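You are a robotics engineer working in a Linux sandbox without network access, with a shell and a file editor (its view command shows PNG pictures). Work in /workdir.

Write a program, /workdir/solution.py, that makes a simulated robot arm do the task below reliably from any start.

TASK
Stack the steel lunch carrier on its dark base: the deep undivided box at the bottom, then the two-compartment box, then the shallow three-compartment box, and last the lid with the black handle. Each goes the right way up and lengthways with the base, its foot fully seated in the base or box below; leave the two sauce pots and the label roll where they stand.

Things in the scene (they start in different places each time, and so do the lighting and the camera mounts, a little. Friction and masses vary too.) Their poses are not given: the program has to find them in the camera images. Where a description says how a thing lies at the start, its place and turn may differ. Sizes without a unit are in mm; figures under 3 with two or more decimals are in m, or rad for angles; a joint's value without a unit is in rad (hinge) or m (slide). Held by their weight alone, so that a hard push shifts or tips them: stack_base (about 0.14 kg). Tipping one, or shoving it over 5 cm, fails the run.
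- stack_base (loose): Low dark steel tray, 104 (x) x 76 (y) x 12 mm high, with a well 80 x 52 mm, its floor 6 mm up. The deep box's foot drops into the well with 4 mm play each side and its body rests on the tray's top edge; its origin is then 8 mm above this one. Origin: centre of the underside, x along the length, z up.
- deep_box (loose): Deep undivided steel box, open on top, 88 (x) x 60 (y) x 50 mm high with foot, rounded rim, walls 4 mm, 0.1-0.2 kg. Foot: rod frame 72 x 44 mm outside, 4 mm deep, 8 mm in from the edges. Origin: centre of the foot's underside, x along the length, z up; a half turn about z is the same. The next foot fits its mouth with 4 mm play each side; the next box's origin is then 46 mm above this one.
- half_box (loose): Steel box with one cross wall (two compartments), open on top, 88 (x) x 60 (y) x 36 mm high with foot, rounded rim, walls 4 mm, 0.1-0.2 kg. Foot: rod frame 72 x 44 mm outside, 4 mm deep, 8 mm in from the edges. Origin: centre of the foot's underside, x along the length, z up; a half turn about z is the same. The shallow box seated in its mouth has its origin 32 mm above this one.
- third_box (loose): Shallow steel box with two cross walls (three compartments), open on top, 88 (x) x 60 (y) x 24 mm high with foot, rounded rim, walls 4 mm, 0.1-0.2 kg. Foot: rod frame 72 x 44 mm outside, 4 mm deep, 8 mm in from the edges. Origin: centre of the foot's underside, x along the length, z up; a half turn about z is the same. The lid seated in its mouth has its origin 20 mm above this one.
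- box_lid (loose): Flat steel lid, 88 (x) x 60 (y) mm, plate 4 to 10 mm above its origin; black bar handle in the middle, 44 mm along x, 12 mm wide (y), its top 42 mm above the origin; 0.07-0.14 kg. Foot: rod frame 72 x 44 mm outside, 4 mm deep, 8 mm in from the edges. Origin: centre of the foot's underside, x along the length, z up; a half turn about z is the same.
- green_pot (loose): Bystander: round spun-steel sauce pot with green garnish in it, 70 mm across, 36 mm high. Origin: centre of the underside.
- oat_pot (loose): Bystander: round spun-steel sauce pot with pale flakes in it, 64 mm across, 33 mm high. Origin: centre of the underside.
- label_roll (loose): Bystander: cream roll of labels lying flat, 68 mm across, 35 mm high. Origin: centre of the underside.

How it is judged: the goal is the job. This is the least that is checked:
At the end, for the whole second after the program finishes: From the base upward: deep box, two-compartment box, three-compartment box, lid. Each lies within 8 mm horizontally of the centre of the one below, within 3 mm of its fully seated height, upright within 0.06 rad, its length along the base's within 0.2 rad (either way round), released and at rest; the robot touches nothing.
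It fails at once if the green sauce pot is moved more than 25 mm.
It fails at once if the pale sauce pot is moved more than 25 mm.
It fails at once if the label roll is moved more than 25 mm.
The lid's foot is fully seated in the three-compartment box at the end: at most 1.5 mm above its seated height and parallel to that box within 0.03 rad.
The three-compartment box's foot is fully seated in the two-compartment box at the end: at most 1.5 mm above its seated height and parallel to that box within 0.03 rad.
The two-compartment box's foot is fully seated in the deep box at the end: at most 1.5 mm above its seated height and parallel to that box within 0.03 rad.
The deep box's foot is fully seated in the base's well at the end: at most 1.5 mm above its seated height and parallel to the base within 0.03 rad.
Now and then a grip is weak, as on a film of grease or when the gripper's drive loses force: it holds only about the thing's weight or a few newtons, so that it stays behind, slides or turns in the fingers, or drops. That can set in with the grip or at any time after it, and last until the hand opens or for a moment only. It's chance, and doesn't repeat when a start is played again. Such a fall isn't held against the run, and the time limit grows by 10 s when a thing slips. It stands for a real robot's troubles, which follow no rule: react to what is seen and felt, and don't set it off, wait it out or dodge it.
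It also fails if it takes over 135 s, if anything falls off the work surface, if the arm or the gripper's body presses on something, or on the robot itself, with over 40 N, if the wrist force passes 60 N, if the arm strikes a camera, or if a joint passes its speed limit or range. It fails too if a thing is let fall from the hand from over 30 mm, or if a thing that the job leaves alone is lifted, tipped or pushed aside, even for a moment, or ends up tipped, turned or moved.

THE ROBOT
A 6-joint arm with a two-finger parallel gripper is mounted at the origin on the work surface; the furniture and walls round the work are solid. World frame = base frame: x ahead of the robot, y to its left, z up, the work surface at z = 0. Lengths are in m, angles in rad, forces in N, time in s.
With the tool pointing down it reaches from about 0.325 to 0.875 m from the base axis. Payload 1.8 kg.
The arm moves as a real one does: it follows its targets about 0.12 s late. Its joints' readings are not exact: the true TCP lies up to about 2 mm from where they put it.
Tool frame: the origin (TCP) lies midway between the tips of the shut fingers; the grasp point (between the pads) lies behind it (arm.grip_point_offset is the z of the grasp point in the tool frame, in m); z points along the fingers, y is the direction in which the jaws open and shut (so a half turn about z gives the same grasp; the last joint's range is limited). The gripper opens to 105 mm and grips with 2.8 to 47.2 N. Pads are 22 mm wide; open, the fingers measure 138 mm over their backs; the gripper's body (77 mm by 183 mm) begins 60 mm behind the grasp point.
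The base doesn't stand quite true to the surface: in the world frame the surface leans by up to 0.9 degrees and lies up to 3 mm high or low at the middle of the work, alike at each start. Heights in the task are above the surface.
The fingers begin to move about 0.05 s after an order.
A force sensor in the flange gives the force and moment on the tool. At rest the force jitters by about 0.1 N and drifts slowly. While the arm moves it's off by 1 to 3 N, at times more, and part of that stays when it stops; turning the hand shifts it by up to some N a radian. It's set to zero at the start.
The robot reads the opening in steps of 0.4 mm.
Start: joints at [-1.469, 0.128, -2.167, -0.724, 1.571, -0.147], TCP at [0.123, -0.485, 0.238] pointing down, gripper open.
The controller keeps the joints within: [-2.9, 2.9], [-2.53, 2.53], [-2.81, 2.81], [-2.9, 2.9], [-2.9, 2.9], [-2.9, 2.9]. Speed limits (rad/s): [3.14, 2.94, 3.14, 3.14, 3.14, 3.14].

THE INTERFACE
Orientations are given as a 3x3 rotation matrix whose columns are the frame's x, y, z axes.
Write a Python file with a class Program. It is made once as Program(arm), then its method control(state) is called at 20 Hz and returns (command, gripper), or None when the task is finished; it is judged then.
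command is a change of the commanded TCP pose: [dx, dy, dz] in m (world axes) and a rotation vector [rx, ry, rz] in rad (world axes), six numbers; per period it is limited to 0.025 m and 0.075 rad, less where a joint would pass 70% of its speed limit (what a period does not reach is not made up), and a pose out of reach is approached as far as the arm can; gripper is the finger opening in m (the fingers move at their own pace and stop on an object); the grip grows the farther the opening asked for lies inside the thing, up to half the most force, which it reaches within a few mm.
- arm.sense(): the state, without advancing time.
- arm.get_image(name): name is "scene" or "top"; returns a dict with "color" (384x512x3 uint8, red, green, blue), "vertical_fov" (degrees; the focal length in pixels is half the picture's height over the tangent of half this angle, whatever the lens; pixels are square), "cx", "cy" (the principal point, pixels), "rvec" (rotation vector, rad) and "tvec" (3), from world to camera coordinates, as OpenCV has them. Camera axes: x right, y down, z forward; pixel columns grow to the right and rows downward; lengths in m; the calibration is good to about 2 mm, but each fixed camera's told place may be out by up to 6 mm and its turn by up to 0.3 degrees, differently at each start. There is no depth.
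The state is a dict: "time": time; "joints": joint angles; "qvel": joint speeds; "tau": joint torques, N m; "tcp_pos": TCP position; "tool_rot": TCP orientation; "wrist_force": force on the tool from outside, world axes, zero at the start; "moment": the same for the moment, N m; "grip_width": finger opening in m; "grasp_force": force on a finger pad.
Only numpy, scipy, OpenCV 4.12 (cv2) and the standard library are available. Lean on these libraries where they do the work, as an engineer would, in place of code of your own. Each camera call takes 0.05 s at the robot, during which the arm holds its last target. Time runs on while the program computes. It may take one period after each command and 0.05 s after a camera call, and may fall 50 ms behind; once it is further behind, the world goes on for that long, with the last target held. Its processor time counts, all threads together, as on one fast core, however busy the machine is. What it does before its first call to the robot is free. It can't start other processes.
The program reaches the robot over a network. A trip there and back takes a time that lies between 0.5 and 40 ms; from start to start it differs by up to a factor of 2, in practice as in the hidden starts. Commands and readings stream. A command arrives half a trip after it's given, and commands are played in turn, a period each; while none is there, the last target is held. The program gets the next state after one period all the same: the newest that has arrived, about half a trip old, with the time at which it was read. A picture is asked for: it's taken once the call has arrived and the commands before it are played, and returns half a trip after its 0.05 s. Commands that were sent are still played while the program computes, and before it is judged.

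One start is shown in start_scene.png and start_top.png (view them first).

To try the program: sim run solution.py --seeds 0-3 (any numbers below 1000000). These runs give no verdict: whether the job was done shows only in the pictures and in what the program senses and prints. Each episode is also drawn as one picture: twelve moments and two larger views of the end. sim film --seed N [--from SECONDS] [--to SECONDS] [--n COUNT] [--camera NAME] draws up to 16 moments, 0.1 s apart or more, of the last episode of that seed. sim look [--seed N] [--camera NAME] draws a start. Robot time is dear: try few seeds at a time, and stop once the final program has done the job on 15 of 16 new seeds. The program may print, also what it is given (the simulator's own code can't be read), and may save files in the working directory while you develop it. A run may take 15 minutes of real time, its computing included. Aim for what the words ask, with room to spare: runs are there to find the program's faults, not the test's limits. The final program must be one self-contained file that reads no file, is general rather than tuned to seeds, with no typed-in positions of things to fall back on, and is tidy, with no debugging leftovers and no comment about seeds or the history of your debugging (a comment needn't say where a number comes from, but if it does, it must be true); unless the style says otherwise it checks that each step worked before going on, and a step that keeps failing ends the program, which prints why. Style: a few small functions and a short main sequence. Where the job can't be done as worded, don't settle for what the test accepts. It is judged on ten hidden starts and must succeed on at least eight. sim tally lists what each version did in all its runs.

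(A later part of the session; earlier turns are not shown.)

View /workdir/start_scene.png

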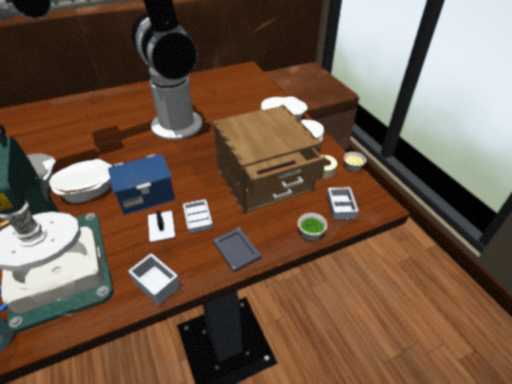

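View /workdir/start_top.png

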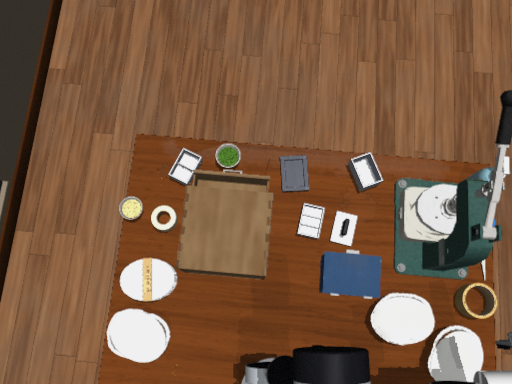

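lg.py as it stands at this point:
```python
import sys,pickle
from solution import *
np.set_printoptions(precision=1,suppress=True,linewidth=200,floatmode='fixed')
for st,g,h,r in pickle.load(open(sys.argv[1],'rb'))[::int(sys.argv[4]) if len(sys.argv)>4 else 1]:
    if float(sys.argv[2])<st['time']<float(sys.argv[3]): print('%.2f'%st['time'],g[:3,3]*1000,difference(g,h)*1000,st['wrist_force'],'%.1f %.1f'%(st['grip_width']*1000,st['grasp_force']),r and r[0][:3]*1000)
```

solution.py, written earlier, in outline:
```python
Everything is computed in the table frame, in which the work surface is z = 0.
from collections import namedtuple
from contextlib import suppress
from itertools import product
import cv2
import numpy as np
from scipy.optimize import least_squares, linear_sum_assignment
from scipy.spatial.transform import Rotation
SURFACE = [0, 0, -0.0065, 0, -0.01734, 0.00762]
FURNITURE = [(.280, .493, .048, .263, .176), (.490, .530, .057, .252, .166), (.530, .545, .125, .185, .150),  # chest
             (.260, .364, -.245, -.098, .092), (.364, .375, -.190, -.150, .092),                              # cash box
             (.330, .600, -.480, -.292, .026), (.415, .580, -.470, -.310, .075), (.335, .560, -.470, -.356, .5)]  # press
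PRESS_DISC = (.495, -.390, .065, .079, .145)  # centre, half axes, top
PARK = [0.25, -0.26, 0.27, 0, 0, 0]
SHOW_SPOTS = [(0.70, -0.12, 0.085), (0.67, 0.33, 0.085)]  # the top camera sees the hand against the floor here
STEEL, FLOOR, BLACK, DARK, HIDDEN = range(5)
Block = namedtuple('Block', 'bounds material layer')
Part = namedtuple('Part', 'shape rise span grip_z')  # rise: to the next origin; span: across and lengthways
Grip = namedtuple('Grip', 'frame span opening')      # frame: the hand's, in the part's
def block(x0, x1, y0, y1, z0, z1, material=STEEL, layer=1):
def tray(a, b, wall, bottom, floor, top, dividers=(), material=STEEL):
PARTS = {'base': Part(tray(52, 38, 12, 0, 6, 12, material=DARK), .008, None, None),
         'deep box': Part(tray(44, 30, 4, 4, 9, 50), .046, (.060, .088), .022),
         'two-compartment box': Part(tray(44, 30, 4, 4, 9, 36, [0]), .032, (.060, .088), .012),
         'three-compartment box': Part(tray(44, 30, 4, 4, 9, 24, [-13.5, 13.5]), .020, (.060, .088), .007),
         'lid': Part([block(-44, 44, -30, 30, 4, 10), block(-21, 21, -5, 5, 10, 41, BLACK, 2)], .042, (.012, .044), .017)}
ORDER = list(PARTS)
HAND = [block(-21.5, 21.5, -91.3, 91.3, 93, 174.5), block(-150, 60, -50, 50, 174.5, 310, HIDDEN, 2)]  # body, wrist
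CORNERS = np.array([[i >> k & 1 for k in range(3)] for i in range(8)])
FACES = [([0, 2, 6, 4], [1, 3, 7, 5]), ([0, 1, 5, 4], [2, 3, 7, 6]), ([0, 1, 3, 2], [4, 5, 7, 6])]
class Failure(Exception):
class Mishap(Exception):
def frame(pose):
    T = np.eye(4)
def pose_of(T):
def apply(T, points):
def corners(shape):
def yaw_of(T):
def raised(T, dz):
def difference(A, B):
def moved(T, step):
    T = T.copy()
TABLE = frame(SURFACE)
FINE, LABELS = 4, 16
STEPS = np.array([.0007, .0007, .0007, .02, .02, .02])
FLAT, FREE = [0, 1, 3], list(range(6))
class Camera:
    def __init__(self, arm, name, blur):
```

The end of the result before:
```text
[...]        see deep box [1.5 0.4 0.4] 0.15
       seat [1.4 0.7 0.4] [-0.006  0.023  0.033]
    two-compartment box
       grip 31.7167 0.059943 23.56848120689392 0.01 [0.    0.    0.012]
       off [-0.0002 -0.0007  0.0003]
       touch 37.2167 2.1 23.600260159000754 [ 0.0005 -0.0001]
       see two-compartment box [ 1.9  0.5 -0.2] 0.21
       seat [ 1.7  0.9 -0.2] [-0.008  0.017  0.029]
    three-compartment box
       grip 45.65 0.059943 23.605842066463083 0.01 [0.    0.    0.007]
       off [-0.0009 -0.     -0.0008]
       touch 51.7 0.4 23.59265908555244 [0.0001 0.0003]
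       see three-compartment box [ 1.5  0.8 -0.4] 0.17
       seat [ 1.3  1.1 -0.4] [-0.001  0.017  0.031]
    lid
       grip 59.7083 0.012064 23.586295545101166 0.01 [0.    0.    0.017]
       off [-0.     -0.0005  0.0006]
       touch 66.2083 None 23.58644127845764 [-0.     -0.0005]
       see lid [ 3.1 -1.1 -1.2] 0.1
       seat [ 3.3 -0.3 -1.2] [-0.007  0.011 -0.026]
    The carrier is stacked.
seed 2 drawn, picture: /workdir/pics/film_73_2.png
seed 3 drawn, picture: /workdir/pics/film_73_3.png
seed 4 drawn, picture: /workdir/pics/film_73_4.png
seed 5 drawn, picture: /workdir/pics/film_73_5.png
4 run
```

```bash
cd /workdir; ls data/r45*; cat > rv.py <<'E'
import sys,pickle
from solution import *
np.set_printoptions(precision=4,suppress=True,linewidth=200)
def rload(f):
    cs,P=pickle.load(open(f,'rb'));out=[]
    for d in cs:
        c=Camera(None,'',1);c.__dict__.update(d);r,b=c.rgb[...,0],c.rgb[...,2];c.features=np.dstack([b-.28*r,.7*(r-b)]);out.append(c)
    return out,P
if __name__=='__main__':
    rows=[]
    for f in sys.argv[1:]:
        cs,P=rload(f);rows.append(np.hstack([cv2.resize(cv2.getRectSubPix(c.rgb,(200,140),tuple(c.project(P['base'][:3]+[0,0,.04]))),None,fx=4,fy=4,interpolation=cv2.INTER_CUBIC) for c in cs]))
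    cv2.imwrite('m.png',np.clip(np.vstack(rows),0,255).astype('u1')[...,::-1])
E
python3 rv.py data/r45[56]_-*_2.pkl;  python3 lg.py data/log48[01]_-24*.pkl 36.5 38.7 2
```

View /workdir/m.png

```text
data/r455_-99_1.pkl
data/r455_-99_2.pkl
36.59 [ 479.8 -247.8   83.9] [ 0.5 -2.6  0.7 -1.9  1.6 -0.2] [ 0.3 -0.3 -1.4] 87.8 23.6 [0.0 0.0 0.0]
36.69 [ 479.8 -247.8   83.9] [ 0.0 -2.2  0.4 -1.9  1.5 -1.0] [-0.0 -0.1 -1.8] 87.8 23.6 [0.0 0.0 0.0]
36.79 [ 479.8 -247.8   82.7] [-0.3 -1.8  1.5 -1.2  1.2 -1.4] [ 0.2 -0.5 -1.7] 87.8 23.6 [ 0.0  0.0 -0.6]
36.89 [ 479.8 -247.8   81.5] [-0.3 -1.8  2.8 -1.9  0.3 -1.8] [ 0.4 -0.4 -1.5] 87.8 23.6 [ 0.0  0.0 -0.6]
36.99 [ 479.8 -247.8   80.3] [ 0.1 -2.1  4.6 -3.7 -2.2 -2.0] [ 0.4 -0.4 -1.7] 87.8 23.6 [ 0.0  0.0 -0.6]
37.09 [ 479.8 -247.8   79.1] [ 0.6 -2.4  6.4 -5.6 -5.0 -2.1] [ 0.5 -0.1 -1.5] 87.8 23.6 [ 0.0  0.0 -0.6]
37.19 [ 479.8 -247.8   77.9] [ 0.6 -2.5  6.3 -5.7 -5.0 -2.2] [ 0.3  0.1 -1.7] 87.8 23.6 [ 0.0  0.0 -0.6]
37.29 [ 479.8 -247.8   76.7] [-0.0 -2.1  4.8 -3.8 -2.5 -2.4] [ 0.4 -0.0 -1.3] 87.8 23.6 [ 0.0  0.0 -0.6]
37.39 [ 479.8 -247.8   75.5] [-0.3 -1.7  3.7 -2.6 -0.8 -2.1] [ 0.6 -0.1 -1.3] 87.8 23.6 [ 0.0  0.0 -0.6]
37.49 [ 479.8 -247.8   74.3] [-0.0 -0.9  3.3 -2.2 -0.2 -0.7] [ 0.5 -0.2 -1.4] 87.8 23.6 [ 0.0  0.0 -0.6]
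37.59 [ 479.8 -247.8   73.1] [ 0.1 -0.6  3.2 -2.2 -0.2 -0.0] [ 0.4 -0.3 -1.5] 87.8 23.6 [ 0.0  0.0 -0.6]
37.69 [ 479.8 -247.8   71.9] [ 0.2 -0.5  3.2 -2.1 -0.1  0.1] [ 0.0 -0.3 -1.6] 87.8 23.6 [ 0.0  0.0 -0.6]
37.79 [ 479.8 -247.8   71.3] [ 0.2 -0.5  2.6 -2.1 -0.1  0.1] [ 0.1 -0.2 -1.3] 87.8 23.6 [ 0.0  0.0 -0.3]
37.89 [ 479.8 -247.8   70.7] [ 0.1 -0.5  2.0 -1.8  0.2  0.1] [ 0.1  0.1 -1.6] 87.8 23.6 [ 0.0  0.0 -0.3]
37.99 [ 479.8 -247.8   70.1] [ 0.1 -0.5  1.9 -1.8  0.2  0.1] [ 0.2 -0.1 -1.3] 87.8 23.6 [ 0.0  0.0 -0.3]
38.09 [ 479.8 -247.8   70.4] [ 0.3 -0.7  1.4 -2.7 -0.9  0.1] [-0.6  0.3  2.8] 87.8 23.6 [-0.0 -0.0  0.6]
38.19 [ 479.8 -247.8   70.4] [ 0.5 -0.8  1.3 -3.3 -1.8  0.1] [-1.8  0.3  6.5] 87.8 23.6 [0.0 0.0 0.0]
38.29 [ 479.8 -247.8   70.4] [ 0.4 -0.7  1.2 -3.1 -1.5  0.1] [-0.3 -0.3  0.1] 96.1 0.0 [0.0 0.0 0.0]
38.39 [ 479.8 -247.8   70.4] [ 0.5 -0.8  1.2 -3.2 -1.6  0.1] [ 0.2 -0.3  0.2] 99.5 0.0 [0.0 0.0 0.0]
38.49 [ 479.8 -247.8   70.4] [ 0.5 -0.8  1.2 -3.1 -1.6  0.1] [ 0.1 -0.4  0.1] 99.9 0.0 [0.0 0.0 0.0]
38.59 [ 479.8 -247.8   77.1] [ 0.5 -0.8 -5.4 -3.1 -1.6  0.1] [ 0.3 -0.4  0.0] 99.9 0.0 [-0.1 -0.0  5.0]
38.69 [ 479.8 -247.8   95.7] [  0.3  -0.6 -24.2  -2.5  -0.6   0.1] [ 0.7 -0.6  0.6] 99.9 0.0 [-0.2 -0.1 10.7]
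```

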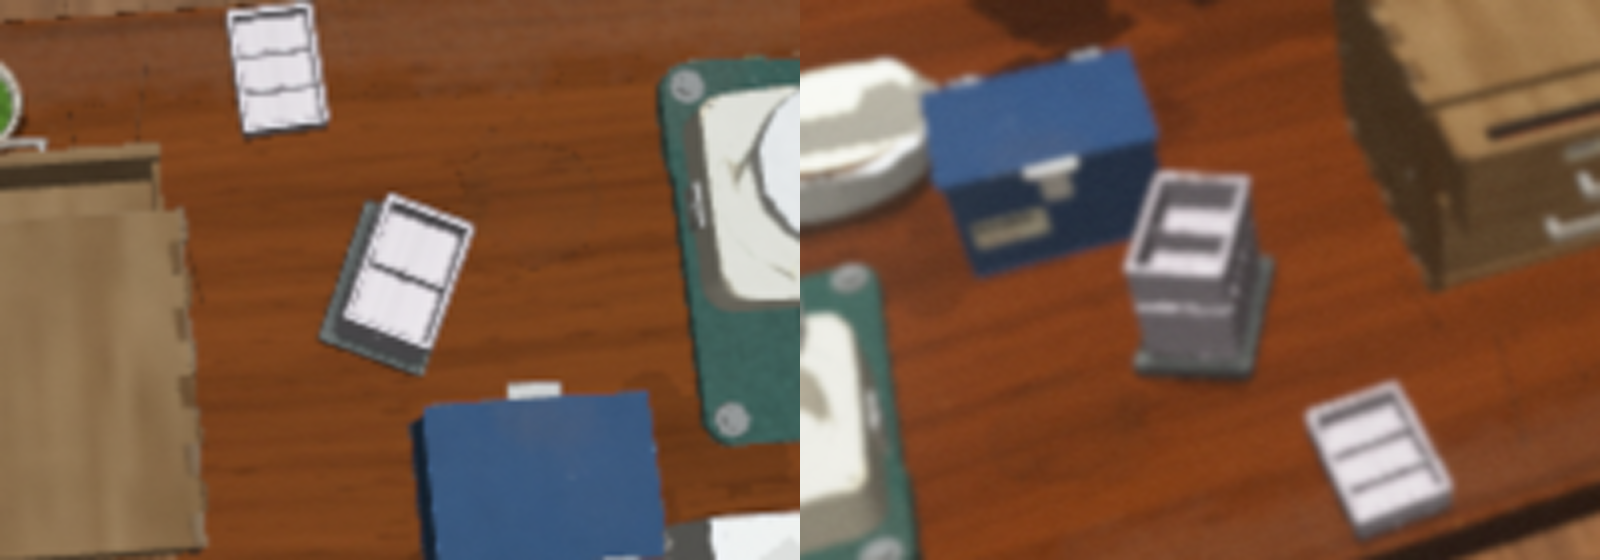

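```bash
cd /workdir; python3 lg.py data/log48[01]_-24*.pkl 32 36.5 2; python3 lg.py data/log4[23]*_-4[34].pkl 42.8 44.4 1;  python3 lg.py data/log52*_39*.pkl 16.3 18.4 2
```

```text
32.09 [517.7 361.6  12.0] [-1.8 -1.4 -2.1 -4.9  4.7 -0.1] [-0.2 -0.3 -0.3] 104.1 0.0 [0.0 0.0 0.0]
32.19 [517.7 361.6  12.0] [-1.4 -1.2 -1.8 -4.5  4.0 -0.1] [-0.2  0.0 -0.1] 104.1 0.0 [0.0 0.0 0.0]
32.29 [517.7 361.6  12.0] [-1.2 -1.1 -1.7 -4.3  3.6 -0.1] [-0.4 -0.0 -0.4] 101.8 0.0 [0.0 0.0 0.0]
32.39 [517.7 361.6  12.0] [-1.1 -1.0 -1.6 -4.3  3.3 -0.1] [-1.4 -1.8  1.5] 87.8 23.6 [0.0 0.0 0.0]
32.49 [517.7 361.6  12.0] [-1.1 -1.0 -1.6 -4.2  3.4 -0.1] [-0.1 -0.0 -0.0] 87.8 23.6 [0.0 0.0 0.0]
32.59 [517.7 361.6  12.0] [-0.9 -0.9 -1.1 -3.8  2.7 -0.1] [-0.1 -0.4 -2.1] 87.8 23.6 [0.0 0.0 0.0]
32.69 [517.7 361.6  13.8] [-0.5 -0.7 -2.0 -3.1  1.3 -0.1] [ 0.2 -0.2 -1.7] 87.8 23.6 [-0.0 -0.0  1.8]
32.79 [517.7 361.6  28.1] [ -0.3  -0.5 -15.4  -2.5   0.2  -0.1] [-0.2 -0.0 -2.0] 87.8 23.6 [-0.2 -0.1  8.8]
32.89 [517.7 361.6  54.4] [  1.2   0.2 -36.4  -0.1  -4.3  -0.1] [ 0.1  0.1 -3.2] 87.8 23.6 [-0.3 -0.1 14.5]
32.99 [517.7 361.6  88.9] [  2.4   0.9 -55.2  -0.4  -3.6  -0.1] [-0.5 -1.1 -3.9] 87.8 23.6 [-0.3 -0.1 17.9]
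33.09 [517.7 361.6 126.1] [  4.5   1.9 -63.6   1.7  -7.5  -0.1] [ 0.2 -0.2 -2.2] 87.8 23.6 [-0.3 -0.1 18.6]
33.19 [517.7 361.6 160.6] [  3.7   1.5 -63.0   1.8  -7.6  -0.1] [-0.9 -0.2 -2.7] 87.8 23.6 [-0.3 -0.1 16.5]
33.29 [517.7 361.6 186.9] [  1.5   0.2 -53.5   0.5  -5.3  -0.1] [-0.4 -0.9 -1.2] 87.8 23.6 [-0.2 -0.1 11.9]
33.39 [517.7 361.6 201.2] [  2.2   0.5 -32.8   3.2 -10.4  -0.1] [ 0.3 -0.8 -0.6] 87.8 23.6 [-0.1 -0.0  5.4]
33.49 [517.7 360.8 203.0] [  2.7   1.5  -8.6   5.5 -14.5   0.1] [-0.5 -0.8 -0.3] 87.8 23.6 [-0.0 -0.8 -0.0]
33.59 [517.3 354.6 203.0] [  2.9   7.6   4.2   6.2 -16.0   1.3] [ 0.4 -0.2 -0.5] 87.8 23.6 [-0.2 -3.9 -0.0]
33.69 [516.5 342.4 203.0] [ 2.1 19.0  4.4  2.9 -9.9  5.9] [ 0.0  0.6 -2.4] 87.8 23.6 [-0.4 -6.9 -0.1]
33.79 [515.4 324.3 203.0] [ 2.1 32.2  2.4  0.0 -4.7 13.4] [ 0.5  1.6 -1.7] 87.8 23.6 [-0.6 -9.7 -0.1]
33.89 [514.0 300.8 203.0] [ 0.4 40.3 -1.3 -5.9  6.1 15.0] [-0.7  0.7 -3.0] 87.8 23.6 [ -0.8 -12.4  -0.1]
33.99 [512.2 272.4 203.0] [ 1.6 49.0 -0.6 -5.6  4.8 15.7] [ 0.5  0.4 -1.9] 87.8 23.6 [ -0.9 -14.8  -0.1]
34.09 [510.1 239.5 203.0] [ 2.7 57.5  0.0 -5.6  3.6 17.6] [ 0.5  0.1 -2.1] 87.8 23.6 [ -1.1 -16.9  -0.1]
34.19 [507.9 202.9 203.0] [ 3.4 64.9  0.2 -6.2  3.3 19.5] [ 0.8 -0.1 -1.8] 87.8 23.6 [ -1.2 -18.7  -0.2]
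34.29 [505.4 163.4 203.0] [ 4.1 70.9  0.4 -6.7  3.0 21.2] [ 0.9 -0.0 -2.0] 87.8 23.6 [ -1.2 -20.1  -0.2]
34.39 [502.8 121.7 203.0] [ 4.7 75.8  0.7 -6.0  3.0 22.5] [-0.5 -0.3 -2.0] 87.8 23.6 [ -1.3 -21.1  -0.2]
34.49 [500.1  78.6 203.0] [ 5.2 79.1  1.1 -5.7  2.6 23.6] [-0.0  0.5 -1.7] 87.8 11.7 [ -1.3 -21.6  -0.2]
34.59 [497.4  35.1 203.0] [ 5.5 80.8  1.2 -5.5  2.7 24.0] [ 0.2  0.5 -1.7] 87.8 23.6 [ -1.4 -21.7  -0.2]
34.69 [494.7  -7.9 203.0] [ 5.8 80.9  1.5 -5.3  2.3 23.8] [ 0.4 -0.1 -2.0] 87.8 23.6 [ -1.3 -21.4  -0.2]
34.79 [492.1 -49.6 203.0] [ 5.8 79.3  1.7 -5.2  2.2 23.1] [-0.1  0.2 -2.1] 87.8 23.6 [ -1.3 -20.6  -0.2]
34.89 [489.7 -89.2 203.0] [ 5.8 76.0  1.8 -5.1  2.3 21.9] [ 1.6  0.8 -0.3] 87.8 23.6 [ -1.2 -19.5  -0.2]
34.99 [ 487.4 -125.7  203.0] [ 4.9 71.4  2.0 -5.1  2.0 20.2] [ 1.3  0.0 -1.9] 87.8 23.6 [ -1.1 -17.9  -0.2]
35.09 [ 485.4 -158.6  203.0] [ 1.9 66.2  2.3 -5.2  1.5 18.2] [-0.9 -0.1 -1.5] 87.8 23.6 [ -1.0 -15.9  -0.1]
35.19 [ 483.6 -187.1  203.0] [ 2.1 58.6  3.8 -7.5 -3.5 16.0] [-0.9 -0.6 -2.3] 87.8 23.6 [ -0.8 -13.6  -0.1]
35.29 [ 482.1 -210.6  203.0] [ 2.1 49.7  4.2 -8.7 -5.1 13.6] [ 0.1  0.1 -1.0] 87.8 23.6 [ -0.7 -11.1  -0.1]
35.39 [ 481.0 -228.6  203.0] [ 1.3 40.1  3.7 -8.4 -3.7 10.9] [ 0.2  0.1 -1.4] 87.8 23.6 [-0.5 -8.3 -0.1]
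35.49 [ 480.2 -240.9  203.0] [ 0.5 29.7  3.5 -8.3 -3.1  8.2] [-0.0 -0.6 -1.4] 87.8 23.6 [-0.3 -5.4 -0.0]
35.59 [ 479.8 -247.1  203.0] [-0.1 18.6  3.3 -7.5 -2.8  5.5] [ 0.1 -0.3 -1.5] 87.8 23.6 [-0.1 -2.3 -0.0]
35.69 [ 479.8 -247.8  201.3] [-0.2  7.4  4.5 -6.0 -2.1  2.3] [ 0.8 -0.1 -1.2] 87.8 23.6 [ 0.0  0.0 -1.7]
35.79 [ 479.8 -247.8  188.0] [-0.3  1.5 16.5 -4.3 -0.8  0.4] [ 0.8 -0.7 -1.1] 87.8 23.6 [ 0.1  0.1 -8.2]
35.89 [ 479.8 -247.8  164.6] [ 0.1  0.0 35.9 -2.4  1.0  0.5] [-0.7  0.3 -1.8] 87.8 23.6 [  0.2   0.1 -12.7]
35.99 [ 479.8 -247.8  136.3] [  4.2  -3.1  54.8 -10.9 -11.0   0.9] [ 0.6 -0.2  1.1] 87.8 23.6 [  0.2   0.1 -14.4]
36.09 [ 479.8 -247.8  109.6] [  4.2  -3.6  57.6 -10.2 -10.0   0.9] [0.7 1.8 0.4] 87.8 23.6 [  0.2   0.1 -12.7]
36.19 [ 479.8 -247.8   90.7] [ 3.5 -3.7 47.1 -7.3 -5.9  0.8] [ 0.6  0.9 -1.0] 87.8 23.6 [ 0.1  0.1 -8.2]
36.29 [ 479.8 -247.8   83.9] [ 2.3 -3.4 26.3 -3.1 -0.2  0.7] [ 0.5  0.0 -1.6] 87.8 23.6 [ 0.0  0.0 -1.7]
36.39 [ 479.8 -247.8   83.9] [ 0.8 -2.7  6.7  1.0  5.6  0.5] [ 0.1 -0.6 -3.8] 87.8 23.6 [0.0 0.0 0.0]
36.49 [ 479.8 -247.8   83.9] [ 0.2 -2.4 -0.1  1.4  6.2  0.5] [-0.1 -0.5 -2.3] 87.8 23.6 [0.0 0.0 0.0]
42.84 [566.2 381.9  13.0] [-2.5 -1.3 -1.3 -3.2  3.0  0.4] [-0.5  1.4  0.3] 76.2 0.0 [0.0 0.0 0.0]
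42.89 [566.2 381.9  13.0] [-2.5 -1.3 -1.4 -3.1  2.8  0.4] [-0.3  1.3  0.3] 76.2 0.0 [0.0 0.0 0.0]
42.94 [566.2 381.9  13.0] [-2.4 -1.3 -1.3 -2.9  2.5  0.4] [-0.5  1.3  0.3] 76.2 0.0 [0.0 0.0 0.0]
42.99 [566.2 381.9  13.0] [-2.3 -1.2 -1.3 -2.8  2.3  0.4] [-0.8  1.2  0.0] 76.2 0.0 [0.0 0.0 0.0]
43.04 [566.2 381.9  13.0] [-1.8 -0.9 -0.8 -2.2  1.2  0.4] [-0.6  1.2  0.6] 76.2 0.0 [0.0 0.0 0.0]
43.09 [566.2 381.9  13.0] [-1.3 -0.7 -0.4 -1.8  0.3  0.4] [-0.5  1.2  0.5] 76.2 0.0 [0.0 0.0 0.0]
43.14 [566.2 381.9  13.0] [-1.1 -0.6 -0.2 -1.5 -0.2  0.4] [-0.4  1.3  0.1] 73.9 0.0 [0.0 0.0 0.0]
43.19 [566.2 381.9  13.0] [-0.9 -0.5 -0.1 -1.3 -0.5  0.4] [-0.4  1.2  0.1] 67.1 0.0 [0.0 0.0 0.0]
43.24 [566.2 381.9  13.0] [-0.8 -0.5 -0.1 -1.2 -0.7  0.3] [-1.3 -0.3  0.4] 59.9 23.6 [0.0 0.0 0.0]
43.29 [566.2 381.9  13.0] [-0.8 -0.4 -0.1 -1.2 -0.7  0.3] [-0.8  1.2 -0.7] 59.9 23.6 [0.0 0.0 0.0]
43.34 [566.2 381.9  13.0] [-0.8 -0.4 -0.0 -1.3 -0.7  0.3] [-0.7  1.4 -0.9] 59.9 23.6 [0.0 0.0 0.0]
43.39 [566.2 381.9  13.0] [-0.8 -0.4 -0.0 -1.3 -0.8  0.3] [-0.5  1.2 -1.3] 59.9 23.6 [0.0 0.0 0.0]
43.44 [566.2 381.9  13.0] [-0.7 -0.4  0.0 -1.2 -0.9  0.3] [-0.5  1.6 -0.9] 59.9 9.2 [0.0 0.0 0.0]
43.49 [566.2 381.9  13.0] [-0.7 -0.4  0.1 -1.1 -1.0  0.3] [-0.6  1.4 -0.5] 59.9 6.7 [0.0 0.0 0.0]
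43.54 [566.2 381.9  14.8] [-0.6 -0.3 -1.7 -1.0 -1.2  0.3] [-0.6  1.2 -0.6] 59.9 6.4 [-0.0 -0.0  1.8]
43.59 [566.2 381.9  20.3] [-0.6 -0.3 -7.1 -1.0 -1.2  0.3] [-0.7  1.2 -0.5] 59.9 6.4 [-0.1 -0.0  5.4]
43.64 [566.2 381.9  29.1] [ -0.6  -0.3 -15.9  -1.0  -1.2   0.3] [-0.6  1.2 -0.5] 59.9 6.4 [-0.2 -0.1  8.8]
43.69 [566.2 381.9  41.0] [ -0.5  -0.3 -27.7  -0.9  -1.4   0.3] [-1.0  1.6 -1.5] 59.9 6.4 [-0.2 -0.1 11.9]
43.74 [566.2 381.9  55.4] [ -0.1  -0.1 -39.7  -0.4  -2.5   0.3] [-0.1  1.3 -1.3] 59.9 6.4 [-0.3 -0.1 14.5]
43.79 [566.2 381.9  72.0] [ -0.0  -0.0 -51.0  -1.4  -0.3   0.3] [-0.2  1.8 -1.0] 59.2 5.5 [-0.3 -0.1 16.5]
43.84 [566.2 381.9  72.0] [  1.0   0.5 -41.1  -0.9  -1.4   0.3] [ 0.0  1.6 -2.4] 50.1 0.0 [0.0 0.0 0.0]
43.89 [566.2 381.9  72.0] [  2.3   1.1 -27.6   0.4  -3.9   0.3] [-0.4  0.9 -1.4] 46.7 0.0 [0.0 0.0 0.0]
43.94 [566.2 381.9  72.0] [  4.2   2.1 -11.9   4.0 -10.7   0.3] [0.4 0.8 0.3] 48.6 0.0 [0.0 0.0 0.0]
43.99 [566.2 381.9  72.0] [  6.4   3.3   1.1   9.1 -20.3   0.2] [0.6 1.1 1.8] 55.4 0.0 [0.0 0.0 0.0]
44.04 [566.2 381.9  72.0] [  7.1   3.6   7.7  11.1 -24.2   0.2] [-0.1  1.6  2.3] 64.1 0.0 [0.0 0.0 0.0]
44.09 [566.2 381.9  72.0] [  5.7   2.9   8.0   9.2 -20.5   0.2] [0.4 1.2 1.4] 71.6 0.0 [0.0 0.0 0.0]
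44.14 [566.2 381.9  72.0] [  3.6   1.8   5.8   5.6 -13.8   0.9] [-0.2  1.4 -0.4] 74.3 0.0 [0.0 0.0 0.0]
44.19 [566.2 381.9  72.0] [  2.3   1.1   4.6   3.8 -10.2   0.9] [-0.3  1.2 -0.1] 75.4 0.0 [0.0 0.0 0.0]
44.24 [566.2 381.9  73.6] [ 1.8  0.8  2.4  3.0 -8.7  0.9] [-0.3  1.7  0.1] 75.8 0.0 [-0.0 -0.0  1.7]
44.29 [566.2 381.9  78.5] [ 1.5  0.6 -2.8  2.5 -7.9  0.9] [-0.0  1.4  0.1] 75.8 0.0 [-0.1 -0.0  4.9]
44.34 [566.2 381.9  86.5] [  1.1   0.5 -11.1   1.9  -6.6   0.9] [-0.0  1.6  0.3] 76.2 0.0 [-0.1 -0.1  7.9]
44.39 [566.2 381.9  97.0] [  0.3   0.1 -22.5   0.1  -3.2   0.9] [-0.3  1.9  0.5] 76.2 0.0 [-0.2 -0.1 10.5]
16.35 [440.1 -62.9  28.0] [-2.1  0.1 -1.5  0.6  5.0 -0.1] [-1.0 -1.2  0.1] 76.2 0.0 [0.0 0.0 0.0]
16.45 [440.1 -62.9  28.0] [-1.7 -0.0 -1.4  0.3  4.2 -0.1] [-0.8 -1.0 -0.1] 76.2 0.0 [0.0 0.0 0.0]
16.55 [440.1 -62.9  28.0] [-1.4 -0.1 -1.3  0.1  3.6 -0.1] [-1.0 -1.1 -0.3] 67.1 0.0 [0.0 0.0 0.0]
16.65 [440.1 -62.9  28.0] [-0.9 -0.3 -0.5 -0.8  1.9 -0.0] [-1.2 -0.9 -1.1] 59.9 23.6 [0.0 0.0 0.0]
16.75 [440.1 -62.9  28.0] [-0.5 -0.5  0.3 -1.3  0.2  0.0] [-1.4 -1.0 -1.0] 59.9 23.6 [0.0 0.0 0.0]
16.85 [440.1 -62.9  28.0] [-0.2 -0.5  0.6 -1.6 -0.7  0.1] [-1.3 -1.1 -1.2] 59.9 14.3 [0.0 0.0 0.0]
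16.95 [440.1 -62.9  35.3] [-0.1 -0.6 -6.5 -1.7 -1.1  0.1] [-1.4 -1.1 -1.1] 59.9 13.9 [-0.1 -0.0  5.4]
17.05 [440.1 -62.9  56.0] [  1.0  -0.9 -25.1  -3.0  -5.1   0.2] [-0.7 -1.1 -1.3] 59.9 13.9 [-0.2 -0.1 11.9]
17.15 [440.1 -62.9  87.0] [  1.3  -0.9 -48.2  -1.7  -0.9   0.1] [-0.2 -1.4 -2.7] 59.9 23.6 [-0.3 -0.1 16.5]
17.25 [440.1 -62.9 123.5] [  2.6  -1.0 -63.6  -1.3   0.3   0.1] [ 0.0 -1.1 -1.4] 59.9 23.6 [-0.3 -0.1 18.6]
17.35 [440.1 -62.9 160.0] [  1.1  -0.1 -68.8  -0.5   2.6   0.1] [-1.4 -1.1 -1.3] 59.9 23.6 [-0.3 -0.1 17.9]
17.45 [440.1 -62.9 191.0] [  1.4   0.3 -62.0  -2.0  -2.0   0.1] [-1.3 -0.6 -1.5] 59.9 23.6 [-0.3 -0.1 14.5]
17.55 [440.1 -62.9 211.7] [  3.0   0.2 -44.1  -5.3 -12.0   0.3] [-1.4 -1.7  0.5] 59.9 23.6 [-0.2 -0.1  8.8]
17.65 [440.1 -62.9 219.0] [  3.6   0.5 -19.9  -7.7 -19.4   0.9] [-2.2 -1.4 -0.9] 59.9 23.6 [-0.0 -0.0  1.8]
17.75 [440.9 -59.0 219.0] [  2.8  -3.1  -0.3  -8.9 -23.3  -2.1] [-0.6 -0.5 -1.6] 59.9 23.6 [0.6 2.9 0.0]
17.85 [443.1 -47.5 219.0] [ -0.1 -14.4   5.5  -8.0 -20.7 -13.0] [-1.2 -1.6 -0.7] 59.9 23.6 [1.3 6.7 0.1]
17.95 [446.8 -28.7 219.0] [ -4.6 -28.8   4.1  -4.9 -11.9 -27.2] [-1.1 -2.4 -1.4] 59.9 23.6 [ 2.0 10.3  0.1]
18.05 [451.8  -3.2 219.0] [ -7.3 -41.7   3.3  -3.2  -9.1 -40.7] [-0.6 -1.4 -0.5] 59.9 23.6 [ 2.6 13.5  0.1]
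18.15 [457.9  27.9 219.0] [ -9.5 -53.3   2.9  -2.8  -7.9 -51.8] [-1.6 -2.5 -0.7] 59.9 23.6 [ 3.2 16.2  0.2]
18.25 [464.9  63.8 219.0] [-11.1 -63.1   3.1  -2.3  -8.4 -61.1] [-1.5 -1.7 -1.9] 59.9 23.6 [ 3.6 18.4  0.2]
18.35 [472.6 103.1 219.0] [-12.4 -70.8   3.5  -1.7  -9.1 -68.2] [-1.6 -1.0 -0.8] 59.9 23.6 [ 3.9 20.0  0.2]
```

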